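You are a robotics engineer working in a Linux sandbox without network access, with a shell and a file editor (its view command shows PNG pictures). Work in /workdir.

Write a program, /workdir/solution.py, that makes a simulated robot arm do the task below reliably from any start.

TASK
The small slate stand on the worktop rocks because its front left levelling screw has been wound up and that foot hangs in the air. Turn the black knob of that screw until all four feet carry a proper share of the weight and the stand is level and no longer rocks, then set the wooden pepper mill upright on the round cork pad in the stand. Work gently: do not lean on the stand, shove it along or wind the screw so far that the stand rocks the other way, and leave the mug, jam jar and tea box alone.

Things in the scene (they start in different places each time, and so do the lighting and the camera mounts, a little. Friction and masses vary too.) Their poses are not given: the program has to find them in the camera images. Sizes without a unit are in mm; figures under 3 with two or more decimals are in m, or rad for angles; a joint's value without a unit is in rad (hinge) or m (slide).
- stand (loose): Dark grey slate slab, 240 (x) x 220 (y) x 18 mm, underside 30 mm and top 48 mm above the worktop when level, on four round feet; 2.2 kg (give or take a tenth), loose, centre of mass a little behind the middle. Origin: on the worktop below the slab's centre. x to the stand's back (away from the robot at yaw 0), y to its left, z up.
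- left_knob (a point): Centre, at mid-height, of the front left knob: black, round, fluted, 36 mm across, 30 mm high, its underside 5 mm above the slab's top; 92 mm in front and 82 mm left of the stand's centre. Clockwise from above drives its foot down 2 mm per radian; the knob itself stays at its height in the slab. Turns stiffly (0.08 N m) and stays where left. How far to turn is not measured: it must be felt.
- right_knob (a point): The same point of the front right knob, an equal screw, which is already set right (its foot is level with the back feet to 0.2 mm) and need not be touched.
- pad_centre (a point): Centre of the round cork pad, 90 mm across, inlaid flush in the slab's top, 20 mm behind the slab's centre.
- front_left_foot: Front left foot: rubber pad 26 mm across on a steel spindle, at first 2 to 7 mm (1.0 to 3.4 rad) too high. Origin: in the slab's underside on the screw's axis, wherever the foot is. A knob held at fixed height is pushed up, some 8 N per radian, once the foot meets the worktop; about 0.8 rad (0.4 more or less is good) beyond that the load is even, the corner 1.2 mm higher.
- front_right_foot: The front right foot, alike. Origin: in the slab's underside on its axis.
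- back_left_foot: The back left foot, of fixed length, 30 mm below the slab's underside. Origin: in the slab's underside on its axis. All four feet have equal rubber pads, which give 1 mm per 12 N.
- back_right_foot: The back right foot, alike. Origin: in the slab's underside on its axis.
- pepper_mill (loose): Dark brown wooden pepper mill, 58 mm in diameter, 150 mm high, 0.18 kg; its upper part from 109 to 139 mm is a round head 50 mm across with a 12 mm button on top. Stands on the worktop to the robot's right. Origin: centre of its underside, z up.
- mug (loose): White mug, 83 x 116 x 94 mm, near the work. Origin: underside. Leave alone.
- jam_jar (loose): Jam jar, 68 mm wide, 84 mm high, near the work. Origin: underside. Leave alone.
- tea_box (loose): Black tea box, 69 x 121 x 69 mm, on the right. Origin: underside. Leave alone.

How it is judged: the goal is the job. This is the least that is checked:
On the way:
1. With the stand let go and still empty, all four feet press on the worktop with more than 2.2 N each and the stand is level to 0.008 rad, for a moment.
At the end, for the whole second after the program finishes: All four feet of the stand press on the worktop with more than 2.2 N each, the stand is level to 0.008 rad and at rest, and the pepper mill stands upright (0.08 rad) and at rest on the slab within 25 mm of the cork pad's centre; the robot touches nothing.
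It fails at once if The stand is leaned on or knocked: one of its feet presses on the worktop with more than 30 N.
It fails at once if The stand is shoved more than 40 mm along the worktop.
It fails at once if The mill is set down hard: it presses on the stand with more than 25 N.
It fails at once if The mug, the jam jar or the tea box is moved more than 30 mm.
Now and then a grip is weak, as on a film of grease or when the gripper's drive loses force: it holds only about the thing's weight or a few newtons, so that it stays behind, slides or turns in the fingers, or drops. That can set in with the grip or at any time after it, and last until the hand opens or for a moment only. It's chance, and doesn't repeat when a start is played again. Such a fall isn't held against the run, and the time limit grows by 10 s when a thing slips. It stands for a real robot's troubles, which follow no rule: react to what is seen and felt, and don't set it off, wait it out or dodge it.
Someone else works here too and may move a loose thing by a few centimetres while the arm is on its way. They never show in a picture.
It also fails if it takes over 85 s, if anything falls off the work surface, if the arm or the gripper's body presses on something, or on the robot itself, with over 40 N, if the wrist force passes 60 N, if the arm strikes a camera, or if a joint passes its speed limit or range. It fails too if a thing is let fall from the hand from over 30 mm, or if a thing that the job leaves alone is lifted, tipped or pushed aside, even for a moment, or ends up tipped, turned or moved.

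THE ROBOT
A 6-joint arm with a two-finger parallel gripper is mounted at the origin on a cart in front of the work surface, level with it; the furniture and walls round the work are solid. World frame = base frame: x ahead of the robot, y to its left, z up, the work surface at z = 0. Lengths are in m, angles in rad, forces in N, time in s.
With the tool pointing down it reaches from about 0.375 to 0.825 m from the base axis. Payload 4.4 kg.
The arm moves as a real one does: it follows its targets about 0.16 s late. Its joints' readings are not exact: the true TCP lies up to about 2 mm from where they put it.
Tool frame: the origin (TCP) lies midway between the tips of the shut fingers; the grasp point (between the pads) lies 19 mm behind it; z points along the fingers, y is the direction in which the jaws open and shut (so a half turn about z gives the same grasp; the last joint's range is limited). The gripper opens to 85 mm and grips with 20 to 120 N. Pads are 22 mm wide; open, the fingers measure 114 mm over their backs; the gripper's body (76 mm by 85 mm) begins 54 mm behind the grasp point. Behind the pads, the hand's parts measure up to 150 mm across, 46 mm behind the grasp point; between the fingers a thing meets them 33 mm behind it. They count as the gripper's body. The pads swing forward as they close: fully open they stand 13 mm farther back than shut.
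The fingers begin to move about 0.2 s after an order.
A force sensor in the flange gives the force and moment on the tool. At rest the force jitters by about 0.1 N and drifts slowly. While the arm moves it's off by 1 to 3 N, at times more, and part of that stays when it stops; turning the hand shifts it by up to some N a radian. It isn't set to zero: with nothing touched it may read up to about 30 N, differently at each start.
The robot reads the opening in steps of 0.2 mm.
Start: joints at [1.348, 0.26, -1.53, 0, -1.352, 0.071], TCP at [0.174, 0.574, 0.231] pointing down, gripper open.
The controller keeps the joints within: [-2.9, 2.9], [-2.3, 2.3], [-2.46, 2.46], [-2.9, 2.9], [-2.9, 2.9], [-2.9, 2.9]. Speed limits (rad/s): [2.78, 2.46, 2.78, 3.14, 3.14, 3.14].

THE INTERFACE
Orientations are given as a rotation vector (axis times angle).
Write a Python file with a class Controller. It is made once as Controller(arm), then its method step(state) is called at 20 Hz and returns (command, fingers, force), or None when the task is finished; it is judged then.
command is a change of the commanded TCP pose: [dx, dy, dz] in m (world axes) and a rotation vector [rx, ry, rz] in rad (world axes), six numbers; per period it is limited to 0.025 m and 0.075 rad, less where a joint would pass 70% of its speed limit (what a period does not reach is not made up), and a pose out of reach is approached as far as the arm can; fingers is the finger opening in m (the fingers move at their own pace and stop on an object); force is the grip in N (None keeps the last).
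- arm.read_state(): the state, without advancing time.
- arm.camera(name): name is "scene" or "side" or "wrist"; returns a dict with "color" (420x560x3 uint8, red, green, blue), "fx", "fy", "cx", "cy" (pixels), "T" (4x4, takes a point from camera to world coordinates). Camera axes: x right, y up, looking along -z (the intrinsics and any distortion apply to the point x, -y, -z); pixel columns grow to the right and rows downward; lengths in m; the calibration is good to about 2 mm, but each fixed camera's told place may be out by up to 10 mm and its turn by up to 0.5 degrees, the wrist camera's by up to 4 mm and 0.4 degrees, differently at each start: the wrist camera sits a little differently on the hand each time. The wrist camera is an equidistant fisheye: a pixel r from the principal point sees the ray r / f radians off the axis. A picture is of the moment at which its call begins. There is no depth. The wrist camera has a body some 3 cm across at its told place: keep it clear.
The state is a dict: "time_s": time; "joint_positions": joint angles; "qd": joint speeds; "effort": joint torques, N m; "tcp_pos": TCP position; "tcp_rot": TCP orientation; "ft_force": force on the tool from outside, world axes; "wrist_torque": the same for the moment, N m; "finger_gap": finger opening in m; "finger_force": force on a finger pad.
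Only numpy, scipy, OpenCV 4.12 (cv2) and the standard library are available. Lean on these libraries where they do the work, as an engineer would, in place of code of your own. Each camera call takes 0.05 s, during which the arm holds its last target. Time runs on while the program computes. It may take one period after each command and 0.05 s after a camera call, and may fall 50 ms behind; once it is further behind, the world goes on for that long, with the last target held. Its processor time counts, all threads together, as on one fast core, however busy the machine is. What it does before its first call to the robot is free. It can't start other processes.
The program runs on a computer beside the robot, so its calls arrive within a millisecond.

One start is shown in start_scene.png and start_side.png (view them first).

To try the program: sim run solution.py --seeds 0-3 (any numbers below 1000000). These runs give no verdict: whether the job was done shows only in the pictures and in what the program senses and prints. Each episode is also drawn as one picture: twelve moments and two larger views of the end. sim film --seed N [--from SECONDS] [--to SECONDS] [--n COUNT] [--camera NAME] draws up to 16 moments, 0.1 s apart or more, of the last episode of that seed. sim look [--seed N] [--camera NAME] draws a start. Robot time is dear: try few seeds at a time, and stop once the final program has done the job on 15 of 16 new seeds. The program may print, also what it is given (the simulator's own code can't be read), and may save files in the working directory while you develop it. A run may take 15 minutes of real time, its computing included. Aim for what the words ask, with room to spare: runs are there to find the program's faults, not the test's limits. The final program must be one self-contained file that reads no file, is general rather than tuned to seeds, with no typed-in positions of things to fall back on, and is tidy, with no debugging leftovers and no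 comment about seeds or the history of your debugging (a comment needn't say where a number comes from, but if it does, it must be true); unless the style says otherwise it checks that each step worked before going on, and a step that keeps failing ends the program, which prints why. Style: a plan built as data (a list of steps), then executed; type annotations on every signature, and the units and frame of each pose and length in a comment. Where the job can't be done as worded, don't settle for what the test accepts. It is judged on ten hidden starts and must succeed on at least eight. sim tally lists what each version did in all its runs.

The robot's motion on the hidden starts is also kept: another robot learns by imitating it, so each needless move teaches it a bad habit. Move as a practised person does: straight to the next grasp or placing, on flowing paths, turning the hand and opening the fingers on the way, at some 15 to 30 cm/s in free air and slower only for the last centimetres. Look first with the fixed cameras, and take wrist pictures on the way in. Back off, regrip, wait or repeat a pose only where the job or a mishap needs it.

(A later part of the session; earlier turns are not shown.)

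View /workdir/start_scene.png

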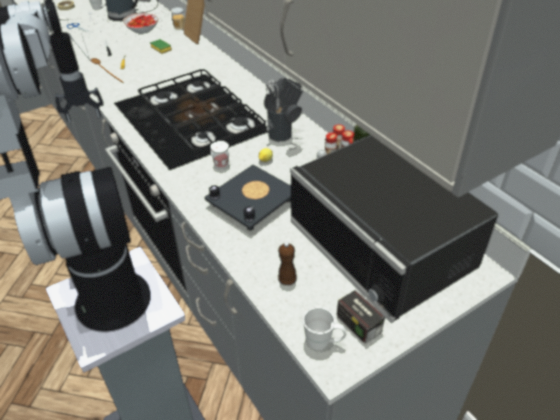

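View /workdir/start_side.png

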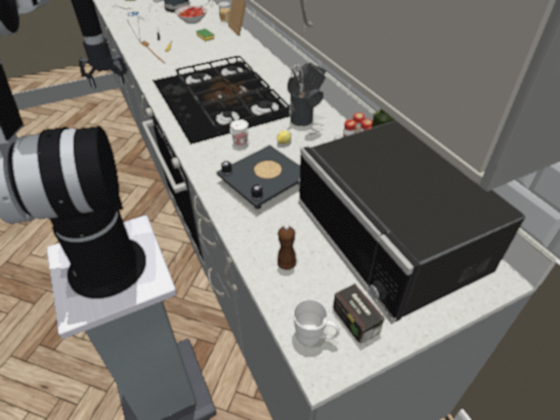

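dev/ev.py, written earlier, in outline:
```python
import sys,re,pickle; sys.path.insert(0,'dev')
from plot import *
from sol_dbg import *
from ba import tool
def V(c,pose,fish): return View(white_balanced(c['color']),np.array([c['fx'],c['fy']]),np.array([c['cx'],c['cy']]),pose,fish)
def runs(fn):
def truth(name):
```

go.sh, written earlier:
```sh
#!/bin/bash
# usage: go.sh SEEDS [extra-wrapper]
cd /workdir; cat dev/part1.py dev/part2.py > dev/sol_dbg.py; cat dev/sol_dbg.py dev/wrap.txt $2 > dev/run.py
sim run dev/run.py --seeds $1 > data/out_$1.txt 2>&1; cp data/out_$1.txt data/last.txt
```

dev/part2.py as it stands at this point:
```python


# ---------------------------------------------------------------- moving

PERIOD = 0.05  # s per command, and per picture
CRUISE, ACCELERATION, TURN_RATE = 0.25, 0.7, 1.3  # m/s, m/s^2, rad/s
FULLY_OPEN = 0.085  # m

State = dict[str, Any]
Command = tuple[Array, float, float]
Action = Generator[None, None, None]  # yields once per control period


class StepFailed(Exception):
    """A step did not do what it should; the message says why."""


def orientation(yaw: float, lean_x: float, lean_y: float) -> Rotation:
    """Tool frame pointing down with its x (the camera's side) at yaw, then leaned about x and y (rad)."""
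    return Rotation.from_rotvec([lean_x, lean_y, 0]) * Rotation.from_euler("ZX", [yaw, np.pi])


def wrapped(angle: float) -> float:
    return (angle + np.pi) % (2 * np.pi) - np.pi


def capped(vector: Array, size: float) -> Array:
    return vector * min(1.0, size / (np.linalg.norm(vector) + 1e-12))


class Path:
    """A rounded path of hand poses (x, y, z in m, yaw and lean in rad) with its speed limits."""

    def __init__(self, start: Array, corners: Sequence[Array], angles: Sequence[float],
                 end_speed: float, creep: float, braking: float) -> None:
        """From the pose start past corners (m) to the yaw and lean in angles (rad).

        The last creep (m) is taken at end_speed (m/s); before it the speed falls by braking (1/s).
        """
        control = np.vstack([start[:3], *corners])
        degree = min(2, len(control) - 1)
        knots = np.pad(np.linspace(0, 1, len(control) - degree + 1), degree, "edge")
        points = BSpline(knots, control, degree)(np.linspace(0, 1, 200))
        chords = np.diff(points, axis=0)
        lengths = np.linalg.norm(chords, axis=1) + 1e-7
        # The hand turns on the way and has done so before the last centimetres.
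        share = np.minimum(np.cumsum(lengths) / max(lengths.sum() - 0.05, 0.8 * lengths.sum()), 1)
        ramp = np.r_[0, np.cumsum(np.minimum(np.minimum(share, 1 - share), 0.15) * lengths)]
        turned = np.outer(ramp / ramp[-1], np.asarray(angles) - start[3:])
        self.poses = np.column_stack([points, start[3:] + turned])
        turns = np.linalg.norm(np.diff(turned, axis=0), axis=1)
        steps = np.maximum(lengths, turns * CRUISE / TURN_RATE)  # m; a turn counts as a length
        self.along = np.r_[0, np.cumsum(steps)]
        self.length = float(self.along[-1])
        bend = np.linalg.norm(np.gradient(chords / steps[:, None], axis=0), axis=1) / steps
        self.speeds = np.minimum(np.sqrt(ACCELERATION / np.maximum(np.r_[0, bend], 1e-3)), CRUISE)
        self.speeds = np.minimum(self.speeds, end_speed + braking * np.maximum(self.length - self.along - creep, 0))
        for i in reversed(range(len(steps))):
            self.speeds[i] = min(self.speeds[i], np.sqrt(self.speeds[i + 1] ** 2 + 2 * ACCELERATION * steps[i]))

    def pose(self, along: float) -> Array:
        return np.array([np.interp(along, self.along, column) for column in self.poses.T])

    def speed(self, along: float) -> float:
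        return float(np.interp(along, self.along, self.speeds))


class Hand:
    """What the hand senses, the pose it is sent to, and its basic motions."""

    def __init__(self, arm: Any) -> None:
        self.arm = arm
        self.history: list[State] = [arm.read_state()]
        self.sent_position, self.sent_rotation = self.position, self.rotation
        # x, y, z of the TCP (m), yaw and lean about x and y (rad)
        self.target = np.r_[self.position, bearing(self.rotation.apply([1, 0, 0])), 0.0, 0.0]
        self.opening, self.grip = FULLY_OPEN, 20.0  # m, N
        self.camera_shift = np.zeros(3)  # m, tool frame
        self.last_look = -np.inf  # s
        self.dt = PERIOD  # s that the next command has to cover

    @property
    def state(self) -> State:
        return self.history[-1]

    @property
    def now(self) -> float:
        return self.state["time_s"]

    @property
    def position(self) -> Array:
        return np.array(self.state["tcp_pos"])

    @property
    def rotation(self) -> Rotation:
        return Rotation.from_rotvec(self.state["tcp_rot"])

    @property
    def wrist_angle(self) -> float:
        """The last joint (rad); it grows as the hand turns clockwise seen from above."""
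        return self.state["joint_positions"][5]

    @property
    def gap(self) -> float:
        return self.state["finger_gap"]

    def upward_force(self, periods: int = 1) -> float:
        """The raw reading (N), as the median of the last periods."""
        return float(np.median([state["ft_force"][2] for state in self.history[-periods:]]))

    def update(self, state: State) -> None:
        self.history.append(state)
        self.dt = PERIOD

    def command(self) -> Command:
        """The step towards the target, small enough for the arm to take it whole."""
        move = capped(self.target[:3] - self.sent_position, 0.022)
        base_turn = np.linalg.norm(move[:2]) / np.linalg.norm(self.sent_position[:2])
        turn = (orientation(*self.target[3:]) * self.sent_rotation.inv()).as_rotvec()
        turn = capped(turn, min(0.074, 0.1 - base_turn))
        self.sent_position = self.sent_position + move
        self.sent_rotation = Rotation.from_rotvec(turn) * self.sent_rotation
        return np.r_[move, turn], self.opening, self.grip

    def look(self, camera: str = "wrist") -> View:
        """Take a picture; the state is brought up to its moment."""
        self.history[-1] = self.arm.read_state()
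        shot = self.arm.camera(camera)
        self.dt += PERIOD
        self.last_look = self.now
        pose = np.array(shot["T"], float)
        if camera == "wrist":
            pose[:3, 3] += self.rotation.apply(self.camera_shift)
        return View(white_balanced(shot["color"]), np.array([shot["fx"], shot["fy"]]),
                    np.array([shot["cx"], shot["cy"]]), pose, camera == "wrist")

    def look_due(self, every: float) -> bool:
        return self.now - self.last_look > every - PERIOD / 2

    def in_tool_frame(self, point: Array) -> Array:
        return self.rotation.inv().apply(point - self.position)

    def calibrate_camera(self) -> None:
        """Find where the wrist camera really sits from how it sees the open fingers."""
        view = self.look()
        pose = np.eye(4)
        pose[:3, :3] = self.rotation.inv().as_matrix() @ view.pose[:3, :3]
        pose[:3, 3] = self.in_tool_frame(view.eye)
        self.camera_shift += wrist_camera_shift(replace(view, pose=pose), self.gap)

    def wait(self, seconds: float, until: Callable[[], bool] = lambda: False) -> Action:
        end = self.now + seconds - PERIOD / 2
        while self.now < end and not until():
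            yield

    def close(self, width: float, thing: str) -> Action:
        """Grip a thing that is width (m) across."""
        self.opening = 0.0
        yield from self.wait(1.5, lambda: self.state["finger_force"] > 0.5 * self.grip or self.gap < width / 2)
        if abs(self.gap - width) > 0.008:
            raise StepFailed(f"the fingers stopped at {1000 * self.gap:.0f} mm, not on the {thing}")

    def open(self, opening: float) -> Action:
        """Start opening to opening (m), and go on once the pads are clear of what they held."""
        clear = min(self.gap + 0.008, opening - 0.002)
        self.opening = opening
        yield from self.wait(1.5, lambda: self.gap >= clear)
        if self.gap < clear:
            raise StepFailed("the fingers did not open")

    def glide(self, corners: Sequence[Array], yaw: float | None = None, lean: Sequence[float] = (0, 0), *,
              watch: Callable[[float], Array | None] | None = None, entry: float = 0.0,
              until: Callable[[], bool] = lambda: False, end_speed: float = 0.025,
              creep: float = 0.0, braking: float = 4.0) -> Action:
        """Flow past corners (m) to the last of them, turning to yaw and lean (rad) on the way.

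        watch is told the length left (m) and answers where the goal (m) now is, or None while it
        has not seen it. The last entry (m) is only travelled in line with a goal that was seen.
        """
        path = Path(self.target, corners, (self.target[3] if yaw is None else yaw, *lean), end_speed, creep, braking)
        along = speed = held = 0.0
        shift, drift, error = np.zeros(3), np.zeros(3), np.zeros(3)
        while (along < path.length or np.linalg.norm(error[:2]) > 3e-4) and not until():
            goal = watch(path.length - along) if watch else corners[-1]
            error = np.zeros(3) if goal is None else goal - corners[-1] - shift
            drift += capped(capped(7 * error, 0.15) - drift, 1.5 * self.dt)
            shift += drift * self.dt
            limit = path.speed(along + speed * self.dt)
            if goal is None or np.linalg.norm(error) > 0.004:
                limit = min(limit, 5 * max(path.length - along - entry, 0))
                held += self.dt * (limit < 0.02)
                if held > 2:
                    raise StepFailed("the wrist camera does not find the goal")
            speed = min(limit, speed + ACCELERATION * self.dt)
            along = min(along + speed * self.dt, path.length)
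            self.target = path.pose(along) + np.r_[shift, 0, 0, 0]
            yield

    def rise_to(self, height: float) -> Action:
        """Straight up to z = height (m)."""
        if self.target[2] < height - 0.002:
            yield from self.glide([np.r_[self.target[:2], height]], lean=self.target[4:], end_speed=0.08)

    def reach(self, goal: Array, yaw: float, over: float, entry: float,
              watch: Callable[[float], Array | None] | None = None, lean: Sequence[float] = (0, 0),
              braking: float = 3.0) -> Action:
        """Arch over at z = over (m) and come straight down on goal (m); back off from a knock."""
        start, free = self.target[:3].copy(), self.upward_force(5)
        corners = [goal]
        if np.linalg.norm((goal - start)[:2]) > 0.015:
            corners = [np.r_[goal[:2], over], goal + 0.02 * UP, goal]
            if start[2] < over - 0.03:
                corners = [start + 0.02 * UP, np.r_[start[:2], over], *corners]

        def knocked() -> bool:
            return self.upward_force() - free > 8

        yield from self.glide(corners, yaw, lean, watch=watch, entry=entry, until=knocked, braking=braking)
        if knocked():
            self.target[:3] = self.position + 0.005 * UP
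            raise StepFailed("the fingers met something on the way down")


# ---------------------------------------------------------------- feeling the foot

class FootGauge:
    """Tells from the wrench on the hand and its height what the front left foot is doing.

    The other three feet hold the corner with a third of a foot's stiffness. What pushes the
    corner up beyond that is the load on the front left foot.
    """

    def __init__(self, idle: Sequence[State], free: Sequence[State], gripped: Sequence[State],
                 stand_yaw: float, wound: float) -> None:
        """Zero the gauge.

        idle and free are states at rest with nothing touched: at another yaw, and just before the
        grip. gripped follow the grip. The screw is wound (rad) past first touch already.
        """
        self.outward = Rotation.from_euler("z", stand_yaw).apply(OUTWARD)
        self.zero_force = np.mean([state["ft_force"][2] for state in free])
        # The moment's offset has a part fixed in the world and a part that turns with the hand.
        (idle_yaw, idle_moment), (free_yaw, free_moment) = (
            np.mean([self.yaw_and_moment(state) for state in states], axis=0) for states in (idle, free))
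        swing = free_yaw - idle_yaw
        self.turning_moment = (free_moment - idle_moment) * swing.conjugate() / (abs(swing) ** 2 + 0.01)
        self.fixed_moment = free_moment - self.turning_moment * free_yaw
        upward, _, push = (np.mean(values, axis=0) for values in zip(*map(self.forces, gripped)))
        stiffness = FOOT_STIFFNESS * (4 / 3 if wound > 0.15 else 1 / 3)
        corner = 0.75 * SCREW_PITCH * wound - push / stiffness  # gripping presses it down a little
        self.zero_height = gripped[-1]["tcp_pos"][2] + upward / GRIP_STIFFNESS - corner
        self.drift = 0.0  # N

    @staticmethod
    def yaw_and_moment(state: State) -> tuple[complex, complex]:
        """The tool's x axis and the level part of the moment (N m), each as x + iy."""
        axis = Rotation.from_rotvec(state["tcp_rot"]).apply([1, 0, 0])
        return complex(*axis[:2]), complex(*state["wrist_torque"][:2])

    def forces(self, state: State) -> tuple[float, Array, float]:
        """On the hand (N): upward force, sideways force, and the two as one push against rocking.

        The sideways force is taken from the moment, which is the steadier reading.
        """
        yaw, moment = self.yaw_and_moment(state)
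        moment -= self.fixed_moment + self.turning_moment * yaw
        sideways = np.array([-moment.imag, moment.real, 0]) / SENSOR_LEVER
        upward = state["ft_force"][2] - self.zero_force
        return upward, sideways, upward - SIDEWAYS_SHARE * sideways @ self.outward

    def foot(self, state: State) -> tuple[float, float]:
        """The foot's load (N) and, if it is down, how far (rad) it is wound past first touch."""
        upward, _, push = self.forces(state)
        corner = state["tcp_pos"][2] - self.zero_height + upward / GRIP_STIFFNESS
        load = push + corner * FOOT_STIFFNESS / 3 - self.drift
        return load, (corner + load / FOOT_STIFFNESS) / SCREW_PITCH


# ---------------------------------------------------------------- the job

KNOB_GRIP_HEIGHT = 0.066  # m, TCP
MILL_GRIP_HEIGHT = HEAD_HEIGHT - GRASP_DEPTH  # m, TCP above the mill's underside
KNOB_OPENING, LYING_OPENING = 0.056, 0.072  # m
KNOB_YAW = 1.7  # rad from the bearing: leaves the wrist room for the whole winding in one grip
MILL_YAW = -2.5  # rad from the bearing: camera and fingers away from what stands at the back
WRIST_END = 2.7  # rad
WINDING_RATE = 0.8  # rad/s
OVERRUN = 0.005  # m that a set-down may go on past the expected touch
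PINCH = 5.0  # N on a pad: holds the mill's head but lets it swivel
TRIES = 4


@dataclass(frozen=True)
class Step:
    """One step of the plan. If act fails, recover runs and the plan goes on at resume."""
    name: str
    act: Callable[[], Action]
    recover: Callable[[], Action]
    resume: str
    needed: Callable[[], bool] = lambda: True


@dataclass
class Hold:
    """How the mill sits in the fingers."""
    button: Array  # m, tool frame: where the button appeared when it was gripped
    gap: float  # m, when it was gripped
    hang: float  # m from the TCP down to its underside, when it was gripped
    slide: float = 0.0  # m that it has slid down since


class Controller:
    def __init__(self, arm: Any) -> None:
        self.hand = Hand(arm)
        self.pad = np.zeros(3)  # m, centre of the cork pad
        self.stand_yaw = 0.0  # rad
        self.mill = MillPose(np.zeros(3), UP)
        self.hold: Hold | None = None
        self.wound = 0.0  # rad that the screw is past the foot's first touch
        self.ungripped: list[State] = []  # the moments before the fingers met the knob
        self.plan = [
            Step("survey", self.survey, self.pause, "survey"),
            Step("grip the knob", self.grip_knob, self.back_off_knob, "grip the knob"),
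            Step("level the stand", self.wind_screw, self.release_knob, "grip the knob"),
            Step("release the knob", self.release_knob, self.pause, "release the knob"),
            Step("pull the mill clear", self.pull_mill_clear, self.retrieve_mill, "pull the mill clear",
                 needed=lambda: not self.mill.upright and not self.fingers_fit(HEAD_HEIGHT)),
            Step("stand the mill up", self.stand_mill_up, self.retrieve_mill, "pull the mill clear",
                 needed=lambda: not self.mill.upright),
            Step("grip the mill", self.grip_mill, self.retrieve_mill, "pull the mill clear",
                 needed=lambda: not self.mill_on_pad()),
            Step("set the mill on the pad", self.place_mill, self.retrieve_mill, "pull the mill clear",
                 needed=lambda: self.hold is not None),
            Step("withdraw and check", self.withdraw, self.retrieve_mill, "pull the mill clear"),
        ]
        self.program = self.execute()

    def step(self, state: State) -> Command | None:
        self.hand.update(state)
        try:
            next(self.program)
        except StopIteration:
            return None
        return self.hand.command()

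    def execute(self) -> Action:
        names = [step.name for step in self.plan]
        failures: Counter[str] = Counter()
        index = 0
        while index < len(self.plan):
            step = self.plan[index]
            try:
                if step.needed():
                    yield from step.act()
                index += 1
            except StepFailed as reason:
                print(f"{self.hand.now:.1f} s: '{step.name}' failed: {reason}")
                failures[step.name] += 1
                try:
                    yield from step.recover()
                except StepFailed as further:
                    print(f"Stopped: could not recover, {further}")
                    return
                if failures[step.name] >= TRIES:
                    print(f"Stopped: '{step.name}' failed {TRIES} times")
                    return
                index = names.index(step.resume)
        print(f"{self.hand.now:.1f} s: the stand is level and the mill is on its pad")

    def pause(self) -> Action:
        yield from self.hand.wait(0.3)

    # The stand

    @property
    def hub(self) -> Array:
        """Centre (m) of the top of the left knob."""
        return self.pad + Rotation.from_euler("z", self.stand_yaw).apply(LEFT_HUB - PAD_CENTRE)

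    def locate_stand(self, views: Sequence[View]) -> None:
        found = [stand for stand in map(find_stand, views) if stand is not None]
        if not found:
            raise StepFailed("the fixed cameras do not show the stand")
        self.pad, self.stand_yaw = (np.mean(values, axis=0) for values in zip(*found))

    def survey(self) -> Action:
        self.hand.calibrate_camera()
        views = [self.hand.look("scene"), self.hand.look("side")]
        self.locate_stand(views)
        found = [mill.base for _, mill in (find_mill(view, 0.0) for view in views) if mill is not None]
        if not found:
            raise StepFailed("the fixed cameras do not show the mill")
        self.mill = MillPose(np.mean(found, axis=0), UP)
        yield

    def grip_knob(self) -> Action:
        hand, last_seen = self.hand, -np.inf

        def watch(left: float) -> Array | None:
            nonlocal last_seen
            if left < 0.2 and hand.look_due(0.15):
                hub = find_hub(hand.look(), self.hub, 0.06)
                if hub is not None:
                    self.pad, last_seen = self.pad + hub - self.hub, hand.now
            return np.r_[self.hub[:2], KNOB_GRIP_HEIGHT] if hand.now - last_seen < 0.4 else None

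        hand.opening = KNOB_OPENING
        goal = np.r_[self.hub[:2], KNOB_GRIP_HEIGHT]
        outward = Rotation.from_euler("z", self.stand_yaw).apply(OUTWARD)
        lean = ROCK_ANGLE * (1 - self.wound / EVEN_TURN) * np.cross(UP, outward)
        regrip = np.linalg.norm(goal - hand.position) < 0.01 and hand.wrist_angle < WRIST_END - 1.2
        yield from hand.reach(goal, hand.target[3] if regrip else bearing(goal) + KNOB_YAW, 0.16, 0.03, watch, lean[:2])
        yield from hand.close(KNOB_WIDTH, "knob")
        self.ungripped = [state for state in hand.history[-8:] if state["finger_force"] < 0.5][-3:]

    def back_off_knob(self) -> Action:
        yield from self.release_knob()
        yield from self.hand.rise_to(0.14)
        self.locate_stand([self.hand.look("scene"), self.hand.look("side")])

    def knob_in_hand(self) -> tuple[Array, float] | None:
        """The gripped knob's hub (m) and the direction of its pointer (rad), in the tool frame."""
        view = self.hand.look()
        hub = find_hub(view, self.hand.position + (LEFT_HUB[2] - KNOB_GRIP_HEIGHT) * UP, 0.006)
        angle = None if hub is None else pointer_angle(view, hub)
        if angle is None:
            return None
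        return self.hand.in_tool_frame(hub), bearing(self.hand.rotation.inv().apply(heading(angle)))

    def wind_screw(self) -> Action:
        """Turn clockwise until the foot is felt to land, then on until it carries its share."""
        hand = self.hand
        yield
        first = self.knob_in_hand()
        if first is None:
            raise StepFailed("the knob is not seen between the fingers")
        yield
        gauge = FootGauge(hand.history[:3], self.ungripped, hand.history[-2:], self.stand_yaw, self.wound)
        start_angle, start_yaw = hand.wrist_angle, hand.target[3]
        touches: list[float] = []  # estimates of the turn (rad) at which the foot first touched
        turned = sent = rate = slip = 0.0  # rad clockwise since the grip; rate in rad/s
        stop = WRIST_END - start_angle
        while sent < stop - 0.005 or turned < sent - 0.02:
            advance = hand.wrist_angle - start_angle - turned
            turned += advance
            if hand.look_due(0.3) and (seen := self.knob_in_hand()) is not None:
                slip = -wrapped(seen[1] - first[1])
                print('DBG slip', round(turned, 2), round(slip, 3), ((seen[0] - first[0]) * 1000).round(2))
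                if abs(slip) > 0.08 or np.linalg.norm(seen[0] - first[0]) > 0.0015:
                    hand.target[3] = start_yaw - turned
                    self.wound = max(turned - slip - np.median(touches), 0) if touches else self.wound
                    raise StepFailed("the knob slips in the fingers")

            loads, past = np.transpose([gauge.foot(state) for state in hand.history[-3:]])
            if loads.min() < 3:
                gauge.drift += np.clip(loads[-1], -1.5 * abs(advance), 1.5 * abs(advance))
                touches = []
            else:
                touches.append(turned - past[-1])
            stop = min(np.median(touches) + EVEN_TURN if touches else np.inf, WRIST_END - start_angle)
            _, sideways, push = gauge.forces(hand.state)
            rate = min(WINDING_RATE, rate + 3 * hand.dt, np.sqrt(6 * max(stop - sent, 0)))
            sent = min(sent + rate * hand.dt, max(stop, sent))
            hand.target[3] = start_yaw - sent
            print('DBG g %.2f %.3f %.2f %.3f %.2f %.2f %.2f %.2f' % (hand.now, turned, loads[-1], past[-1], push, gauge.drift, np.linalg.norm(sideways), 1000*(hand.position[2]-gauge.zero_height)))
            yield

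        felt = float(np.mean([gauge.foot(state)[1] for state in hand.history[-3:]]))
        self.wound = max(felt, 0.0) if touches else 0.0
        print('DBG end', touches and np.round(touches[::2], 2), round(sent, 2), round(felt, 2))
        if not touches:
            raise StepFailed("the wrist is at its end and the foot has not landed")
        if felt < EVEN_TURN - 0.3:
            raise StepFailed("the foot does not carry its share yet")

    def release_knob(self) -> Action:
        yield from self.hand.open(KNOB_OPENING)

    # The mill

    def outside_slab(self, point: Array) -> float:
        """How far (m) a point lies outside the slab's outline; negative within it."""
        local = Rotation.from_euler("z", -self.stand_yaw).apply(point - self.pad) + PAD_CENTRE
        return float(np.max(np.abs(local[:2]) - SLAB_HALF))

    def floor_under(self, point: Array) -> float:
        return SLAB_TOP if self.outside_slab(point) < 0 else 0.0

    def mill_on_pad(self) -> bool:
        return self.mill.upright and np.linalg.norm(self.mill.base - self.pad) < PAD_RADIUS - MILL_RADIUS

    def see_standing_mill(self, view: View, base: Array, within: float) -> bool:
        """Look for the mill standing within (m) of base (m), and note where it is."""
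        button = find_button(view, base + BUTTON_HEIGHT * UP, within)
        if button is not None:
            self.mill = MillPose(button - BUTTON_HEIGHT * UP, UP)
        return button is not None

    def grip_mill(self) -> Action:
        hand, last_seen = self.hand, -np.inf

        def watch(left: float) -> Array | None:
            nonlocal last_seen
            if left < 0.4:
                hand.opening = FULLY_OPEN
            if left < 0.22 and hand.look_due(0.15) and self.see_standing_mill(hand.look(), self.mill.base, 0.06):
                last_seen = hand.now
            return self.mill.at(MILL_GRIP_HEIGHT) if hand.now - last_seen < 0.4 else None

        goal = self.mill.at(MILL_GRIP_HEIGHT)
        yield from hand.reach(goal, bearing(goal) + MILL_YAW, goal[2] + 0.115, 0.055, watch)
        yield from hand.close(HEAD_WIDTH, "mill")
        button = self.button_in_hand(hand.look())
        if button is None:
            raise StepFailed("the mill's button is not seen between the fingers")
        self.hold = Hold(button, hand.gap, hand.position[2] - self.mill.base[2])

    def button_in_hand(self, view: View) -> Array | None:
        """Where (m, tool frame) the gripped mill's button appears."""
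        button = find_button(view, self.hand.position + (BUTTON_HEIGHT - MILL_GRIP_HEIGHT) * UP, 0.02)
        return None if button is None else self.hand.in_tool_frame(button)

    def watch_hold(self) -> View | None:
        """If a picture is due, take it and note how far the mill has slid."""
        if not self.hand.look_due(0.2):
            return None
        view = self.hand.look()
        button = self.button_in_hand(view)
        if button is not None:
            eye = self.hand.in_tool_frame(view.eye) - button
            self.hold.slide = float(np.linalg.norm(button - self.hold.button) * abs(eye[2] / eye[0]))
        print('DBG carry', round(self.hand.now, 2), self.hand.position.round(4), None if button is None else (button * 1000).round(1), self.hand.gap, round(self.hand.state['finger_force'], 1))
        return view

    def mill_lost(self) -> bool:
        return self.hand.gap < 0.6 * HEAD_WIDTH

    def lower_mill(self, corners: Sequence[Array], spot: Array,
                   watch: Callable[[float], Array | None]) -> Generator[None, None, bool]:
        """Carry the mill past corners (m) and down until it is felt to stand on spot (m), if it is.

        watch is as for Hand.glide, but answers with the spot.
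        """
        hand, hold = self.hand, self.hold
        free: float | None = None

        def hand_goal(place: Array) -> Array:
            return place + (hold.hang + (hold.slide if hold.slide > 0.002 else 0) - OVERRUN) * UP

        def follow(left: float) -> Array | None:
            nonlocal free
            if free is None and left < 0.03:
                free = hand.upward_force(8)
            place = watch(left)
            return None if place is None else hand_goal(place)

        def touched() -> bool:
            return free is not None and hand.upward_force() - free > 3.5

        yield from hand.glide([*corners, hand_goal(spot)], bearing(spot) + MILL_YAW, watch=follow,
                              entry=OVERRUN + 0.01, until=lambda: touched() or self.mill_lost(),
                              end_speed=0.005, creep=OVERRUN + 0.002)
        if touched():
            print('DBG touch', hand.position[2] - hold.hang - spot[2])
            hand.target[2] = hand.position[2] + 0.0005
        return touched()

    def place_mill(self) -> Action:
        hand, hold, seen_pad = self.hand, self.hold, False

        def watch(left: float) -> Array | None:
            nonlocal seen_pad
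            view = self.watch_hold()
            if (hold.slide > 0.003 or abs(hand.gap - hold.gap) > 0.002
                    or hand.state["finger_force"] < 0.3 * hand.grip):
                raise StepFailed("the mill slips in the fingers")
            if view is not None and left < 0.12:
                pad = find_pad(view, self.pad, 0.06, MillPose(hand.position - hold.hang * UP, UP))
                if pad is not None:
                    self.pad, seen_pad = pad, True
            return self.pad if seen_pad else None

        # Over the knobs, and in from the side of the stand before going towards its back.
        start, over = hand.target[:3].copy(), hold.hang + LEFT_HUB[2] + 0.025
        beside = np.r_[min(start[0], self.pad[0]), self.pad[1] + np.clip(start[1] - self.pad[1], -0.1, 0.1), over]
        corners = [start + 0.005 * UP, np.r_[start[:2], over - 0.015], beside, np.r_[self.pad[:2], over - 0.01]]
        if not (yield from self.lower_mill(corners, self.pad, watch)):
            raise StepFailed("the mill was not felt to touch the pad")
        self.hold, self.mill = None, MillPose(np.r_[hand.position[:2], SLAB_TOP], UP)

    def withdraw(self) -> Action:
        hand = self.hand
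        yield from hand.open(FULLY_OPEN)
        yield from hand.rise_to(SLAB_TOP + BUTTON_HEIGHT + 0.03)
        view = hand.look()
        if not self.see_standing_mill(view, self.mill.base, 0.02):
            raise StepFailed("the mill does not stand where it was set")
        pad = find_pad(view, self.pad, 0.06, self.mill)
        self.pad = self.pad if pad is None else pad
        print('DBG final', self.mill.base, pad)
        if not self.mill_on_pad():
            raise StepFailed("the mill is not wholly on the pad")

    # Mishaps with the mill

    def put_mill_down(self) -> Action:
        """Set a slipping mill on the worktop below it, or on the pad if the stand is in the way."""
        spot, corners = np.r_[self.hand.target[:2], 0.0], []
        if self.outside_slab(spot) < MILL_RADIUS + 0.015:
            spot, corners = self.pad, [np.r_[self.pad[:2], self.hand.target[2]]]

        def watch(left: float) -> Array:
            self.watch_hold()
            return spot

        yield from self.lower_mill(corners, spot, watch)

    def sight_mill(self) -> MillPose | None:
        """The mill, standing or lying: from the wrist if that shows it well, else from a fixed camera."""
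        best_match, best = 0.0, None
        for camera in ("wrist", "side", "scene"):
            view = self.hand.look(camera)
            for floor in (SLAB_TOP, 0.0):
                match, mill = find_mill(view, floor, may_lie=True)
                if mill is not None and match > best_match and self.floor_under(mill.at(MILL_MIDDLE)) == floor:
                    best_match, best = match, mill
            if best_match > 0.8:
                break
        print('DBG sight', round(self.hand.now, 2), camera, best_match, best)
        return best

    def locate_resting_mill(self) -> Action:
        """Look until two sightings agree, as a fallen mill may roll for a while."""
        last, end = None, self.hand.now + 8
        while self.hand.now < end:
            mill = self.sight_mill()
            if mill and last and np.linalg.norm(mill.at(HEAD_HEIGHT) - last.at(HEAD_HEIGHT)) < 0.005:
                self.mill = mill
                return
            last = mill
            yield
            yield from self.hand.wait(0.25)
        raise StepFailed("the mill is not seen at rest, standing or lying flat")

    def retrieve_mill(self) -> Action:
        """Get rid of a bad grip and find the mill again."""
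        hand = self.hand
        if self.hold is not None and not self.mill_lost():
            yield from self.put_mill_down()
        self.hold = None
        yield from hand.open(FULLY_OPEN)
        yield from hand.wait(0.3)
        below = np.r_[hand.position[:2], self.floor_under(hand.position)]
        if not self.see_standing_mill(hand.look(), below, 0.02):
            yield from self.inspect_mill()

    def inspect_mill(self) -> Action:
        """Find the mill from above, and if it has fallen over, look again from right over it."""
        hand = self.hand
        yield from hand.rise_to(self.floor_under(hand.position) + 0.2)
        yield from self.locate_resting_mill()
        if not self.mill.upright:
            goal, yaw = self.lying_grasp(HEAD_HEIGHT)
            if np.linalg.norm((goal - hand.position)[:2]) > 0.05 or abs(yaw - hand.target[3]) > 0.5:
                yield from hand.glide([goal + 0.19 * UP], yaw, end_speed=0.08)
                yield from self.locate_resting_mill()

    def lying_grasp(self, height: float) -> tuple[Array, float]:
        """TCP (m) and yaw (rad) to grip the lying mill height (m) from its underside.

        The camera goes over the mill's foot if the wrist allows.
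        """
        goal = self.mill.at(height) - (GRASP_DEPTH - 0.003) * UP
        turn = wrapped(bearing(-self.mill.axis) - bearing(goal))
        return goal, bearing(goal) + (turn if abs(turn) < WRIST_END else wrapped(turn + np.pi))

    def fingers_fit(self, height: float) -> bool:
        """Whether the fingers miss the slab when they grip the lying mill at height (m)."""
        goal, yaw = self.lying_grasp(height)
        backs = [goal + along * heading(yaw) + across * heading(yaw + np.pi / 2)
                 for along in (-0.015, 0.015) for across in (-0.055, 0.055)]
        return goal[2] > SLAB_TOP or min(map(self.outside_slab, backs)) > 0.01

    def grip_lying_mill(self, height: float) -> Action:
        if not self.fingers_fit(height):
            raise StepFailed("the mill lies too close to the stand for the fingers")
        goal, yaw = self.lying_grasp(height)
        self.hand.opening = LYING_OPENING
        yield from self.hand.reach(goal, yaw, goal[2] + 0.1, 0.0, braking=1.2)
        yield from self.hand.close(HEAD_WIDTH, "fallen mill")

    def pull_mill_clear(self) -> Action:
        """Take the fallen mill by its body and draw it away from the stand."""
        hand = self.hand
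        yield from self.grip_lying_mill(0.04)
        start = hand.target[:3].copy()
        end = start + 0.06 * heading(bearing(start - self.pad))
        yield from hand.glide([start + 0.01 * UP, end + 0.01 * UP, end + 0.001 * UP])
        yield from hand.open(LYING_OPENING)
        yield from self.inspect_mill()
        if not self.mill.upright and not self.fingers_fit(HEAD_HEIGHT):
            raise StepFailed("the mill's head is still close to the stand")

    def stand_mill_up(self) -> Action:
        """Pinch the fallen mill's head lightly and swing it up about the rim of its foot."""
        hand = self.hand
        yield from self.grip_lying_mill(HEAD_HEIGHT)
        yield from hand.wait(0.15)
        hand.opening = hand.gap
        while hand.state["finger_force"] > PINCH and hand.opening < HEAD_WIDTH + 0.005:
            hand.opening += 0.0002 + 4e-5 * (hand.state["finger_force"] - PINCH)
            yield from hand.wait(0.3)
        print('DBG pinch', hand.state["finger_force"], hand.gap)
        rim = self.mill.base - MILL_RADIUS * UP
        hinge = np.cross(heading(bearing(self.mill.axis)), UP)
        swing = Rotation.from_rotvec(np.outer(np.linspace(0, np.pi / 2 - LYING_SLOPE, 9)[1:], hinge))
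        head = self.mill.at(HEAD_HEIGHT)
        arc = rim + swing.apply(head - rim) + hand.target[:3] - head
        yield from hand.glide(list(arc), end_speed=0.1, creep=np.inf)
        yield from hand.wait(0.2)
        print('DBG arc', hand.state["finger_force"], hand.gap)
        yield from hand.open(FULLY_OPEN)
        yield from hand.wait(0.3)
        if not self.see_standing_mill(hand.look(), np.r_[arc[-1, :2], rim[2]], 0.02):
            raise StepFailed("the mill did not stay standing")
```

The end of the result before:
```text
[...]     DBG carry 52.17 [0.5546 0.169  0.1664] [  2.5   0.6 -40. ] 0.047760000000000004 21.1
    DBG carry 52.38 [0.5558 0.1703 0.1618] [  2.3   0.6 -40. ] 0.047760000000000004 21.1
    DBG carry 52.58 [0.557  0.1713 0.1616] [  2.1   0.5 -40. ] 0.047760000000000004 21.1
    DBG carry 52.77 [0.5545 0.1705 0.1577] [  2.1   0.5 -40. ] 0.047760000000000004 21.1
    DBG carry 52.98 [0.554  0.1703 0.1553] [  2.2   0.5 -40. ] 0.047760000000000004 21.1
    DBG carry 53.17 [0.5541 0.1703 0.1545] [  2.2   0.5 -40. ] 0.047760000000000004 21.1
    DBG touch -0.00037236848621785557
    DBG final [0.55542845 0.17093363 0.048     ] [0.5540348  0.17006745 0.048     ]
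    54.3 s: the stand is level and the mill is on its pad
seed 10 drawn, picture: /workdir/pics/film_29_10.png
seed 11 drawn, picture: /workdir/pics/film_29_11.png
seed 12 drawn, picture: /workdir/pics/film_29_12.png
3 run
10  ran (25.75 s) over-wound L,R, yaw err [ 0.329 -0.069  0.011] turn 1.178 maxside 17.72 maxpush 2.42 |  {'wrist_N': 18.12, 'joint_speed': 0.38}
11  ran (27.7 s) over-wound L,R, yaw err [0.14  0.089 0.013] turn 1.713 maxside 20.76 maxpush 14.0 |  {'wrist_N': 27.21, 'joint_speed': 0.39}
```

```bash
cd /workdir; cp data/last.txt data/D.txt; awk '/^seed 10:/,/DBG end/' data/D.txt | grep -E 'DBG g|fail' | tail -42; sim film --seed 12 --from 26.8 --to 30.2 --n 16 --camera side
```

```text
    DBG g 4.85 0.667 -0.03 -0.087 0.35 -0.34 9.70 -0.28
    DBG g 4.95 0.744 -0.60 -0.118 -0.19 -0.45 9.39 -0.27
    DBG g 5.00 0.777 -0.48 -0.111 -0.20 -0.50 10.19 -0.28
    DBG g 5.05 0.820 -0.60 -0.119 -0.35 -0.57 10.92 -0.29
    DBG g 5.10 0.864 -0.24 -0.096 -0.12 -0.63 10.98 -0.28
    DBG g 5.15 0.907 1.26 -0.033 1.32 -0.57 7.77 -0.28
    DBG g 5.25 0.984 -0.82 -0.167 -0.33 -0.68 4.83 -0.28
    DBG g 5.30 1.017 -0.65 -0.158 -0.29 -0.73 3.47 -0.27
    DBG g 5.35 1.061 -1.25 -0.193 -0.85 -0.80 2.48 -0.27
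    DBG g 5.40 1.105 -0.94 -0.178 -0.63 -0.86 2.79 -0.27
    5.5 s: 'level the stand' failed: the knob slips in the fingers
    DBG g 6.45 0.000 -1.41 0.176 -3.28 0.00 5.87 0.61
    DBG g 6.50 0.000 -1.57 0.238 -4.00 -0.00 5.12 0.77
    DBG g 6.55 0.000 -1.87 0.261 -4.58 -0.00 4.99 0.86
    DBG g 6.60 0.002 -1.51 0.292 -4.35 -0.00 4.60 0.89
    DBG g 6.65 0.013 -2.70 0.231 -5.45 -0.02 4.15 0.89
    DBG g 6.75 0.047 -2.46 0.251 -5.31 -0.07 4.41 0.88
    DBG g 6.80 0.069 -2.75 0.239 -5.65 -0.10 5.07 0.88
    DBG g 6.85 0.107 -2.31 0.276 -5.39 -0.16 6.03 0.89
    DBG g 6.90 0.147 -2.91 0.249 -6.04 -0.22 7.64 0.88
    DBG g 6.95 0.189 -2.95 0.265 -6.28 -0.28 9.38 0.89
    DBG g 7.05 0.264 -3.57 0.239 -6.95 -0.40 11.20 0.88
    DBG g 7.10 0.297 -4.23 0.203 -7.66 -0.44 11.75 0.88
    DBG g 7.15 0.340 -4.76 0.178 -8.21 -0.51 12.19 0.89
    DBG g 7.20 0.384 -4.42 0.199 -7.99 -0.58 12.39 0.89
    DBG g 7.25 0.427 -3.96 0.227 -7.67 -0.64 12.53 0.89
    DBG g 7.35 0.504 -3.14 0.274 -7.02 -0.76 12.56 0.90
    DBG g 7.40 0.537 -3.13 0.272 -7.10 -0.80 12.54 0.89
    DBG g 7.45 0.581 -2.96 0.289 -7.06 -0.87 12.85 0.91
    DBG g 7.50 0.624 -1.43 0.377 -5.79 -0.94 13.41 0.90
    DBG g 7.55 0.667 -1.05 0.398 -5.53 -1.00 13.84 0.90
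    DBG g 7.65 0.744 0.22 0.483 -4.57 -0.89 14.50 0.92
    DBG g 7.70 0.777 0.88 0.525 -3.92 -0.84 14.95 0.92
    DBG g 7.75 0.821 1.81 0.587 -3.12 -0.77 15.22 0.93
    DBG g 7.80 0.865 2.00 0.599 -2.89 -0.71 15.58 0.93
    DBG g 7.85 0.908 2.93 0.656 -2.05 -0.64 15.88 0.93
    DBG g 7.95 0.985 4.47 0.754 -0.72 -0.53 16.49 0.95
    DBG g 8.00 1.017 4.44 0.758 -0.66 -0.48 16.83 0.95
    DBG g 8.05 1.061 5.53 0.824 0.30 -0.48 17.04 0.96
    DBG g 8.10 1.105 6.41 0.878 1.05 -0.48 17.34 0.96
    DBG g 8.15 1.142 7.23 0.932 1.71 -0.48 17.49 0.98
    DBG g 8.25 1.178 8.05 0.978 2.42 -0.48 17.72 0.97
picture: /workdir/pics/part_2_12.png
```

View /workdir/pics/part_2_12.png

```bash
cd /workdir; python3 - <<'E'
import sys; sys.path.insert(0,'dev')
from ev import *
for seed,blk,name in list(runs('data/D.txt'))[:2]:
    d=load(name+'.log'); t0=5.3 if seed==10 else 5.8; i0=np.argmax(d['time_s']>t0)
    for i in range(i0,i0+28): print('%.2f'%d['time_s'][i],(d['target'][i,:3]-d['target'][i0,:3])*1000,(d['tcp_pos'][i]-d['target'][i0,:3])*1000,'%.1f %.1f'%(d['finger_gap'][i]*1000,d['finger_force'][i]),d['ft_force'][i].round(1),d['joint_positions'][i,5].round(3))
E
```

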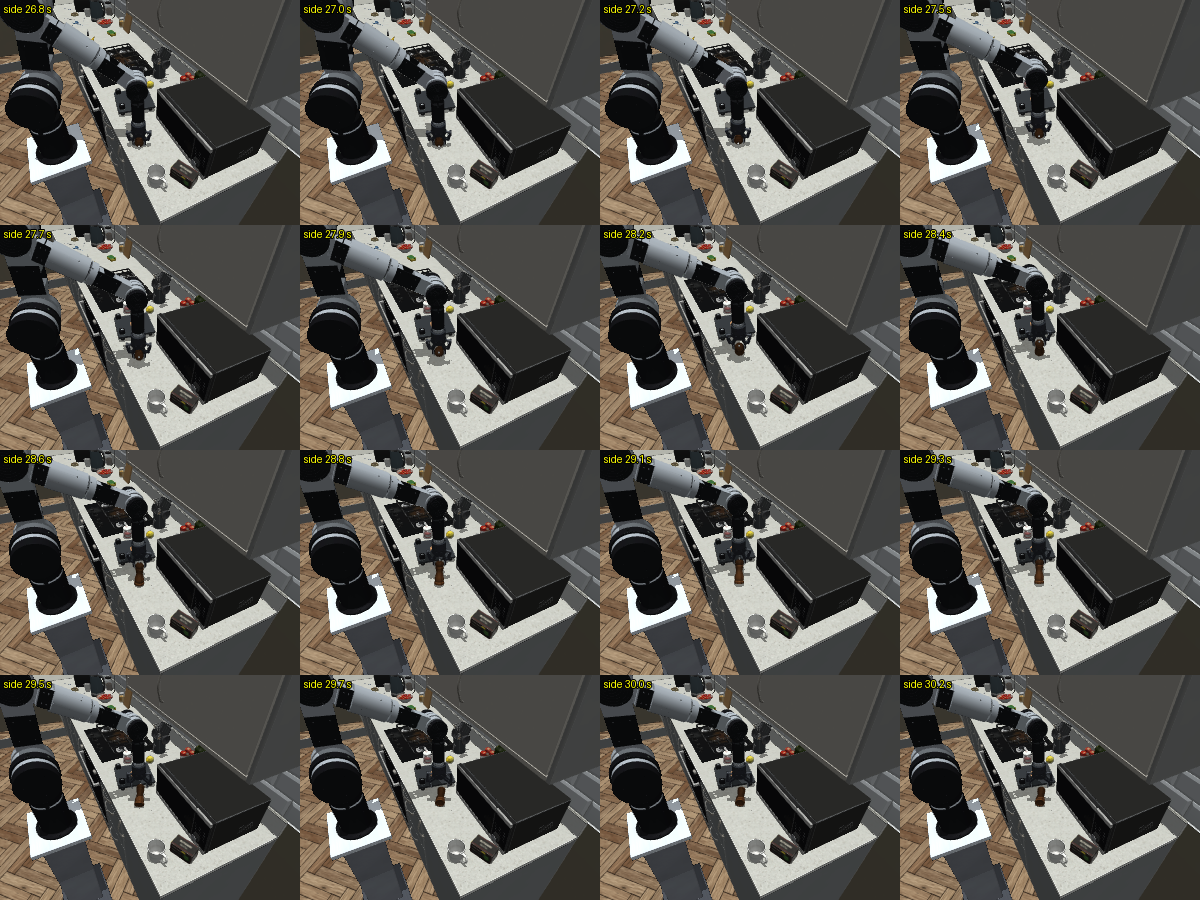

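```text
5.35 [0. 0. 0.] [-0.126  0.158  0.217] 36.2 1.0 [ 1.8 20.5 11.6] -0.563
5.40 [0. 0. 0.] [-0.139  0.151  0.21 ] 36.2 1.1 [ 2.3 20.7 11.9] -0.519
5.45 [0. 0. 0.] [-0.133  0.15   0.21 ] 36.2 1.1 [ 1.9 20.8 11.4] -0.476
5.55 [0. 0. 0.] [-0.126  0.159  0.22 ] 36.2 1.2 [ 1.  21.4 11.7] -0.399
5.60 [0. 0. 0.] [-0.133  0.159  0.218] 36.2 1.2 [ 1.5 21.6 12.4] -0.388
5.65 [0. 0. 0.] [-0.057  0.215  0.23 ] 36.2 1.4 [ 2.2 23.4 12.4] -0.404
5.70 [0. 0. 0.] [0.296 0.44  0.222] 36.2 2.8 [ 1.1 26.4 13.2] -0.431
5.75 [0. 0. 0.] [0.486 0.295 0.262] 42.2 0.0 [ 4.2 20.8 12.1] -0.449
5.80 [-0.609 -0.094  0.   ] [0.574 0.151 0.29 ] 49.4 0.0 [ 3.8 20.9 12.1] -0.46
5.90 [-0.702 -0.104  0.   ] [0.432 0.072 0.177] 55.9 0.0 [ 4.3 21.6 11.8] -0.47
5.95 [-0.702 -0.104  0.   ] [ 0.025 -0.147 -0.124] 55.9 0.0 [ 4.6 21.3 11.8] -0.472
6.00 [-0.702 -0.104  0.   ] [-0.524 -0.449 -0.533] 55.9 0.0 [ 4.3 21.4 12. ] -0.473
6.05 [-0.702 -0.104  0.   ] [-1.029 -0.719 -0.917] 55.9 0.0 [ 4.5 21.3 11.7] -0.474
6.10 [-0.702 -0.104  0.   ] [-1.377 -0.909 -1.175] 55.9 0.0 [ 3.9 20.8 11.5] -0.474
6.15 [-0.702 -0.104  0.   ] [-1.503 -0.986 -1.274] 55.9 0.0 [ 4.3 20.8 11.9] -0.474
6.20 [-0.702 -0.104  0.   ] [-1.506 -0.974 -1.268] 50.2 0.0 [ 4.3 21.  11.6] -0.474
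6.25 [-0.702 -0.104  0.   ] [-1.452 -0.951 -1.171] 42.7 0.0 [ 4.4 21.3 11.4] -0.474
6.30 [-0.702 -0.104  0.   ] [-1.318 -0.892 -0.924] 35.3 10.4 [ 5.6 19.6 13.3] -0.474
6.35 [-0.702 -0.104  0.   ] [-1.2   -0.82  -0.616] 35.0 21.8 [ 3.4 19.1 10.3] -0.474
6.45 [-0.702 -0.104  0.   ] [-0.937 -0.682 -0.025] 35.0 21.5 [ 1.3 16.9  7.8] -0.474
6.50 [-0.702 -0.104  0.   ] [-0.856 -0.633  0.141] 35.0 21.5 [ 1.9 16.7  7. ] -0.474
6.55 [-0.702 -0.104  0.   ] [-0.805 -0.614  0.231] 35.0 21.4 [ 1.9 16.9  6.4] -0.474
6.60 [-0.702 -0.104  0.   ] [-0.793 -0.595  0.254] 35.0 21.4 [ 2.5 17.2  6.7] -0.472
6.65 [-0.702 -0.104  0.   ] [-0.781 -0.594  0.261] 35.0 21.5 [ 2.1 17.6  5.8] -0.461
6.75 [-0.702 -0.104  0.   ] [-0.801 -0.591  0.253] 35.0 21.5 [ 1.4 19.3  6.6] -0.428
6.80 [-0.702 -0.104  0.   ] [-0.808 -0.59   0.25 ] 35.0 21.5 [ 1.1 19.5  6.7] -0.405
6.85 [-0.702 -0.104  0.   ] [-0.807 -0.56   0.254] 35.0 21.6 [-0.5 21.   7.6] -0.368
6.90 [-0.702 -0.104  0.   ] [-0.823 -0.567  0.247] 35.0 21.6 [-1.7 22.3  7.8] -0.327
5.85 [0. 0. 0.] [-0.818  0.477 -0.281] 36.0 1.0 [-13.    6.5  -6. ] -0.114
5.90 [0. 0. 0.] [-0.438  0.705 -0.271] 36.2 0.7 [-11.8   7.4  -6.3] -0.07
5.95 [0. 0. 0.] [-0.4    0.725 -0.267] 36.2 0.6 [-11.9   7.1  -6.8] -0.026
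6.00 [0. 0. 0.] [-0.337  0.606 -0.256] 36.2 1.2 [-13.4   8.1  -6.5] 0.017
6.10 [0. 0. 0.] [-0.283  0.541 -0.235] 36.2 1.4 [-14.6   8.5  -6.2] 0.094
6.15 [0. 0. 0.] [-0.275  0.539 -0.231] 36.2 1.4 [-14.2   9.2  -6.4] 0.105
6.20 [0. 0. 0.] [-0.245  0.556 -0.223] 36.2 1.3 [-11.8  10.1  -6.6] 0.089
6.25 [0. 0. 0.] [-0.235  0.569 -0.212] 36.2 1.4 [-11.   10.1  -7. ] 0.063
6.30 [0. 0. 0.] [-0.247  0.524 -0.222] 42.2 0.0 [-11.1   6.7  -6.6] 0.045
6.35 [-1.329 -0.358  0.   ] [-0.25   0.533 -0.22 ] 49.4 0.0 [-11.3   6.4  -6.8] 0.034
6.45 [-1.54  -0.405  0.   ] [-0.25   0.53  -0.224] 55.9 0.0 [-11.3   6.8  -6.2] 0.024
6.50 [-1.821 -0.453  0.   ] [-0.456  0.397 -0.387] 55.9 0.0 [-11.3   7.2  -6.6] 0.022
6.60 [-1.864 -0.46   0.   ] [-1.931 -0.925 -1.627] 55.9 0.0 [-11.1   7.3  -6.6] 0.021
6.65 [-1.864 -0.46   0.   ] [-2.699 -1.423 -2.073] 55.9 0.0 [-11.2   7.5  -6.8] 0.02
6.70 [-1.864 -0.46   0.   ] [-3.051 -1.627 -2.085] 55.9 0.0 [-11.5   7.1  -7.3] 0.02
6.75 [-1.864 -0.46   0.   ] [-2.648 -1.38  -1.667] 55.9 0.0 [-11.3   7.4  -6.5] 0.02
6.80 [-1.864 -0.46   0.   ] [-2.32  -1.183 -1.002] 55.9 0.0 [-11.1   7.   -7.4] 0.02
6.85 [-1.864 -0.46   0.   ] [-2.025 -1.006 -0.376] 55.9 0.0 [-11.1   7.4  -7.2] 0.02
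6.90 [-1.864 -0.46   0.   ] [-1.809 -0.872  0.092] 50.2 0.0 [-11.    6.8  -7. ] 0.02
6.95 [-1.864 -0.46   0.   ] [-1.707 -0.702  0.395] 42.7 0.0 [-10.9   7.3  -7.2] 0.02
7.00 [-1.864 -0.46   0.   ] [-1.798 -0.392  0.52 ] 35.3 10.5 [-19.7  19.6  -2.8] 0.02
7.05 [-1.864 -0.46   0.   ] [-1.89  -0.214  0.532] 35.0 21.6 [-14.7  10.5  -3.7] 0.02
7.15 [-1.864 -0.46   0.   ] [-1.94  -0.088  0.536] 35.0 21.4 [-12.7   7.8  -4.9] 0.02
7.20 [-1.864 -0.46   0.   ] [-1.936 -0.091  0.537] 35.0 21.4 [-12.9   7.6  -4.9] 0.02
7.25 [-1.864 -0.46   0.   ] [-1.94  -0.097  0.538] 35.0 21.4 [-12.9   7.9  -4.7] 0.02
7.30 [-1.864 -0.46   0.   ] [-1.946 -0.087  0.532] 35.0 21.4 [-13.    7.5  -4.8] 0.022
7.35 [-1.864 -0.46   0.   ] [-1.937 -0.089  0.538] 35.0 21.4 [-13.    8.1  -5.4] 0.034
7.45 [-1.864 -0.46   0.   ] [-1.944 -0.079  0.543] 35.0 21.5 [-14.1   9.3  -4.5] 0.067
```

```bash
cd /workdir; python3 - <<'E'
s=open('dev/part2.py').read()
def rep(a,b):
    global s
    assert s.count(a)>=1,a
    s=s.replace(a,b)
# settle before gripping the knob
rep('''        yield from hand.close(KNOB_WIDTH, "knob")''','''        hand.opening = KNOB_WIDTH + 0.008
        yield from hand.wait(1.0, hand.settled)
        yield from hand.close(KNOB_WIDTH, "knob")''')
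rep('''    def update(self, state''','''    def settled(self) -> bool:
        """Whether the hand has come to rest at its target's height."""
        moved = np.linalg.norm(self.position - self.history[-2]["tcp_pos"])
        return moved < 3e-4 and abs(self.position[2] - self.target[2]) < 8e-4

    def update(self, state''')
# two-way winding
rep("while sent < stop - 0.005 or turned < sent - 0.02:","while not -0.005 < sent - stop < 0.1 or abs(turned - sent) > 0.02:")
a=s.index("            rate = min(WINDING_RATE"); b=s.index("            hand.target[3] = start_yaw - sent")
s=s[:a]+'''            if sent < stop:
                rate = min(WINDING_RATE, rate + 3 * hand.dt, np.sqrt(6 * (stop - sent)))
                sent = min(sent + rate * hand.dt, stop)
            elif sent > stop + 0.1:
                rate, sent = 0.0, sent - 0.5 * WINDING_RATE * hand.dt
'''+s[b:]
# carry velocity over into the next glide
rep("        self.dt = PERIOD  # s that the next command has to cover\n","        self.dt = PERIOD  # s that the next command has to cover\n        self.velocity = np.zeros(3)  # m/s, of the target\n")
rep("        self.sent_position = self.sent_position + move\n","        self.velocity = move / self.dt\n        self.sent_position = self.sent_position + move\n")
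rep("        along = speed = held = 0.0\n","        along, held = 0.0, 0.0\n        speed = max(0.0, self.velocity @ (path.pose(0.002) - path.pose(0))[:3] / 0.002)\n")
rep("            speed = min(limit, speed + ACCELERATION * self.dt)\n","            speed = np.clip(limit, speed - 3 * ACCELERATION * self.dt, speed + ACCELERATION * self.dt)\n")
rep('''        spot, corners = np.r_[self.hand.target[:2], 0.0], []
        if self.outside_slab(spot) < MILL_RADIUS + 0.015:
            spot, corners = self.pad, [np.r_[self.pad[:2], self.hand.target[2]]]
''','''        ahead = self.hand.target[:3] + 0.25 * self.hand.velocity * (1, 1, 0)  # no jerk, or it swings
        spot = np.r_[ahead[:2], 0.0]
        if self.outside_slab(spot) < MILL_RADIUS + 0.01:
            spot = self.pad
        corners = [np.r_[spot[:2], ahead[2]]]
''')
rep('''    slide: float = 0.0  # m that it has slid down since
''','''    slide: float = 0.0  # m that it has slid down since
    unseen: int = 0  # pictures in a row that did not show the button
''')
rep('''        if button is not None:
            eye =''','''        self.hold.unseen = self.hold.unseen + 1 if button is None else 0
        if button is not None:
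            eye =''')
rep('''        return self.hand.gap < 0.6 * HEAD_WIDTH
''','''        slack = self.hand.state["finger_force"] < 0.3
        return self.hand.gap < 0.7 * HEAD_WIDTH or self.hold.unseen >= (1 if slack else 3)
''')
rep('''            hand.target[2] = hand.position[2] + 0.0005
''','''            hand.target[2] = hand.position[2] + 0.0005
        elif self.mill_lost():
            hand.target[2] = max(hand.target[2], hand.position[2])
''')
rep('"the mill was not felt to touch the pad"','"the mill has fallen" if self.mill_lost() else "the mill was not felt to touch the pad"')
a=s.index('        """Pinch the fallen mill')
s=s[:a]+'''        """Lift the fallen mill by a light pinch on its head, so that it swings upright, and set it down."""
        hand = self.hand

        def keep_pinch() -> bool:
            excess = hand.state["finger_force"] - PINCH
            hand.opening = min(hand.opening + 7e-6 * excess, HEAD_WIDTH + 0.003)
            return excess < 1

        def goal_with_pinch(left: float) -> Array:
            keep_pinch()
            return above

        def touched() -> bool:
            return hand.upward_force() - hanging > 3

        yield from self.grip_lying_mill(HEAD_HEIGHT)
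        yield from hand.wait(0.15)
        hand.opening = hand.gap + 0.0005
        yield from hand.wait(2.0, keep_pinch)
        print('DBG pinch', hand.state["finger_force"], hand.gap)
        base = np.r_[self.mill.at(MILL_MIDDLE)[:2], self.mill.base[2] - MILL_RADIUS]
        above = base + (MILL_GRIP_HEIGHT + 0.018) * UP
        yield from hand.glide([np.r_[hand.target[:2], above[2] - 0.03], above], watch=goal_with_pinch, braking=1.5)
        yield from hand.wait(0.4)
        v = hand.look(); print('DBG hang', hand.now, hand.state["finger_force"], hand.gap, self.button_in_hand(v))
        hanging = hand.upward_force(5)
        yield from hand.glide([base + (MILL_GRIP_HEIGHT - 0.002) * UP], until=touched, end_speed=0.01, creep=np.inf)
        print('DBG down', hand.position, touched())
        hand.target[2] = hand.position[2]
        yield from hand.open(FULLY_OPEN)
        yield from hand.wait(0.8)
        if not self.see_standing_mill(hand.look(), base, 0.04):
            raise StepFailed("the mill did not stay standing")
'''
open('dev/part2.py','w').write(s)
w=open('dev/wrap.txt').read().replace("_pk.dump(self._arm.pics,","_pk.dump(self._arm.pics[:60] + self._arm.pics[60:][-50:],")
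open('dev/wrap.txt','w').write(w)
E
dev/go.sh 13-14 dev/x2.txt; grep -v 'DBG carry' data/last.txt
```

```text
seed 13: ran (28.45 s)
  peaks (forces smoothed over 0.04 s; joint_speed as a share of its limit): {'wrist_N': 13.24, 'joint_speed': 0.41}; upsets: ['pepper_mill was moved 32 mm at 3.2 s']
  printed:
    5.8 s: 'topple' failed: toppled on purpose
    DBG sight 7.05 wrist 0.9460227272727273 MillPose(base=array([ 0.40954431, -0.21904409,  0.029     ]), axis=array([-0.26375515,  0.96376038, -0.03998933]))
    DBG sight 7.4 wrist 0.9436596850138009 MillPose(base=array([ 0.41073714, -0.21943802,  0.029     ]), axis=array([-0.26491505,  0.9634422 , -0.03998933]))
    DBG sight 8.1 wrist 0.9387516444964187 MillPose(base=array([ 0.41009695, -0.21967875,  0.029     ]), axis=array([-0.26987298,  0.96206519, -0.03998933]))
    DBG sight 8.45 wrist 0.9444133295995519 MillPose(base=array([ 0.41020934, -0.2196219 ,  0.029     ]), axis=array([-0.27196823,  0.96147498, -0.03998933]))
    DBG pinch 5.414549333509058 0.04824
    DBG hang 13.55 3.15223010169575 0.048 [ 0.00623683  0.00277627 -0.03999207]
    DBG down [ 0.39236693 -0.15599288  0.1101384 ] True
    19.6 s: 'set the mill on the pad' failed: the mill slips in the fingers
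    DBG touch -0.001312470245531383
    DBG final [0.5880518 0.1663402 0.048    ] [0.58675546 0.16446445 0.048     ]
    27.1 s: the stand is level and the mill is on its pad
    LOG /workdir/data/r_1799216663284151178
seed 14: stopped at 8.38 s: the force at the wrist passed 60 N (8.38 s)
  peaks (forces smoothed over 0.04 s; joint_speed as a share of its limit): {'wrist_N': 60.82, 'joint_speed': 0.41}
  printed:
    6.0 s: 'topple' failed: toppled on purpose
    DBG sight 7.25 wrist 0.907711559518223 MillPose(base=array([ 0.52229369, -0.2562295 ,  0.029     ]), axis=array([ 0.37494413,  0.92618451, -0.03998933]))
    DBG sight 7.6 wrist 0.9237886944818304 MillPose(base=array([ 0.52427829, -0.25731208,  0.029     ]), axis=array([ 0.3707394 ,  0.92787561, -0.03998933]))
seed 13 drawn, picture: /workdir/pics/film_31_13.png
seed 14 drawn, picture: /workdir/pics/film_31_14.png
2 run
```

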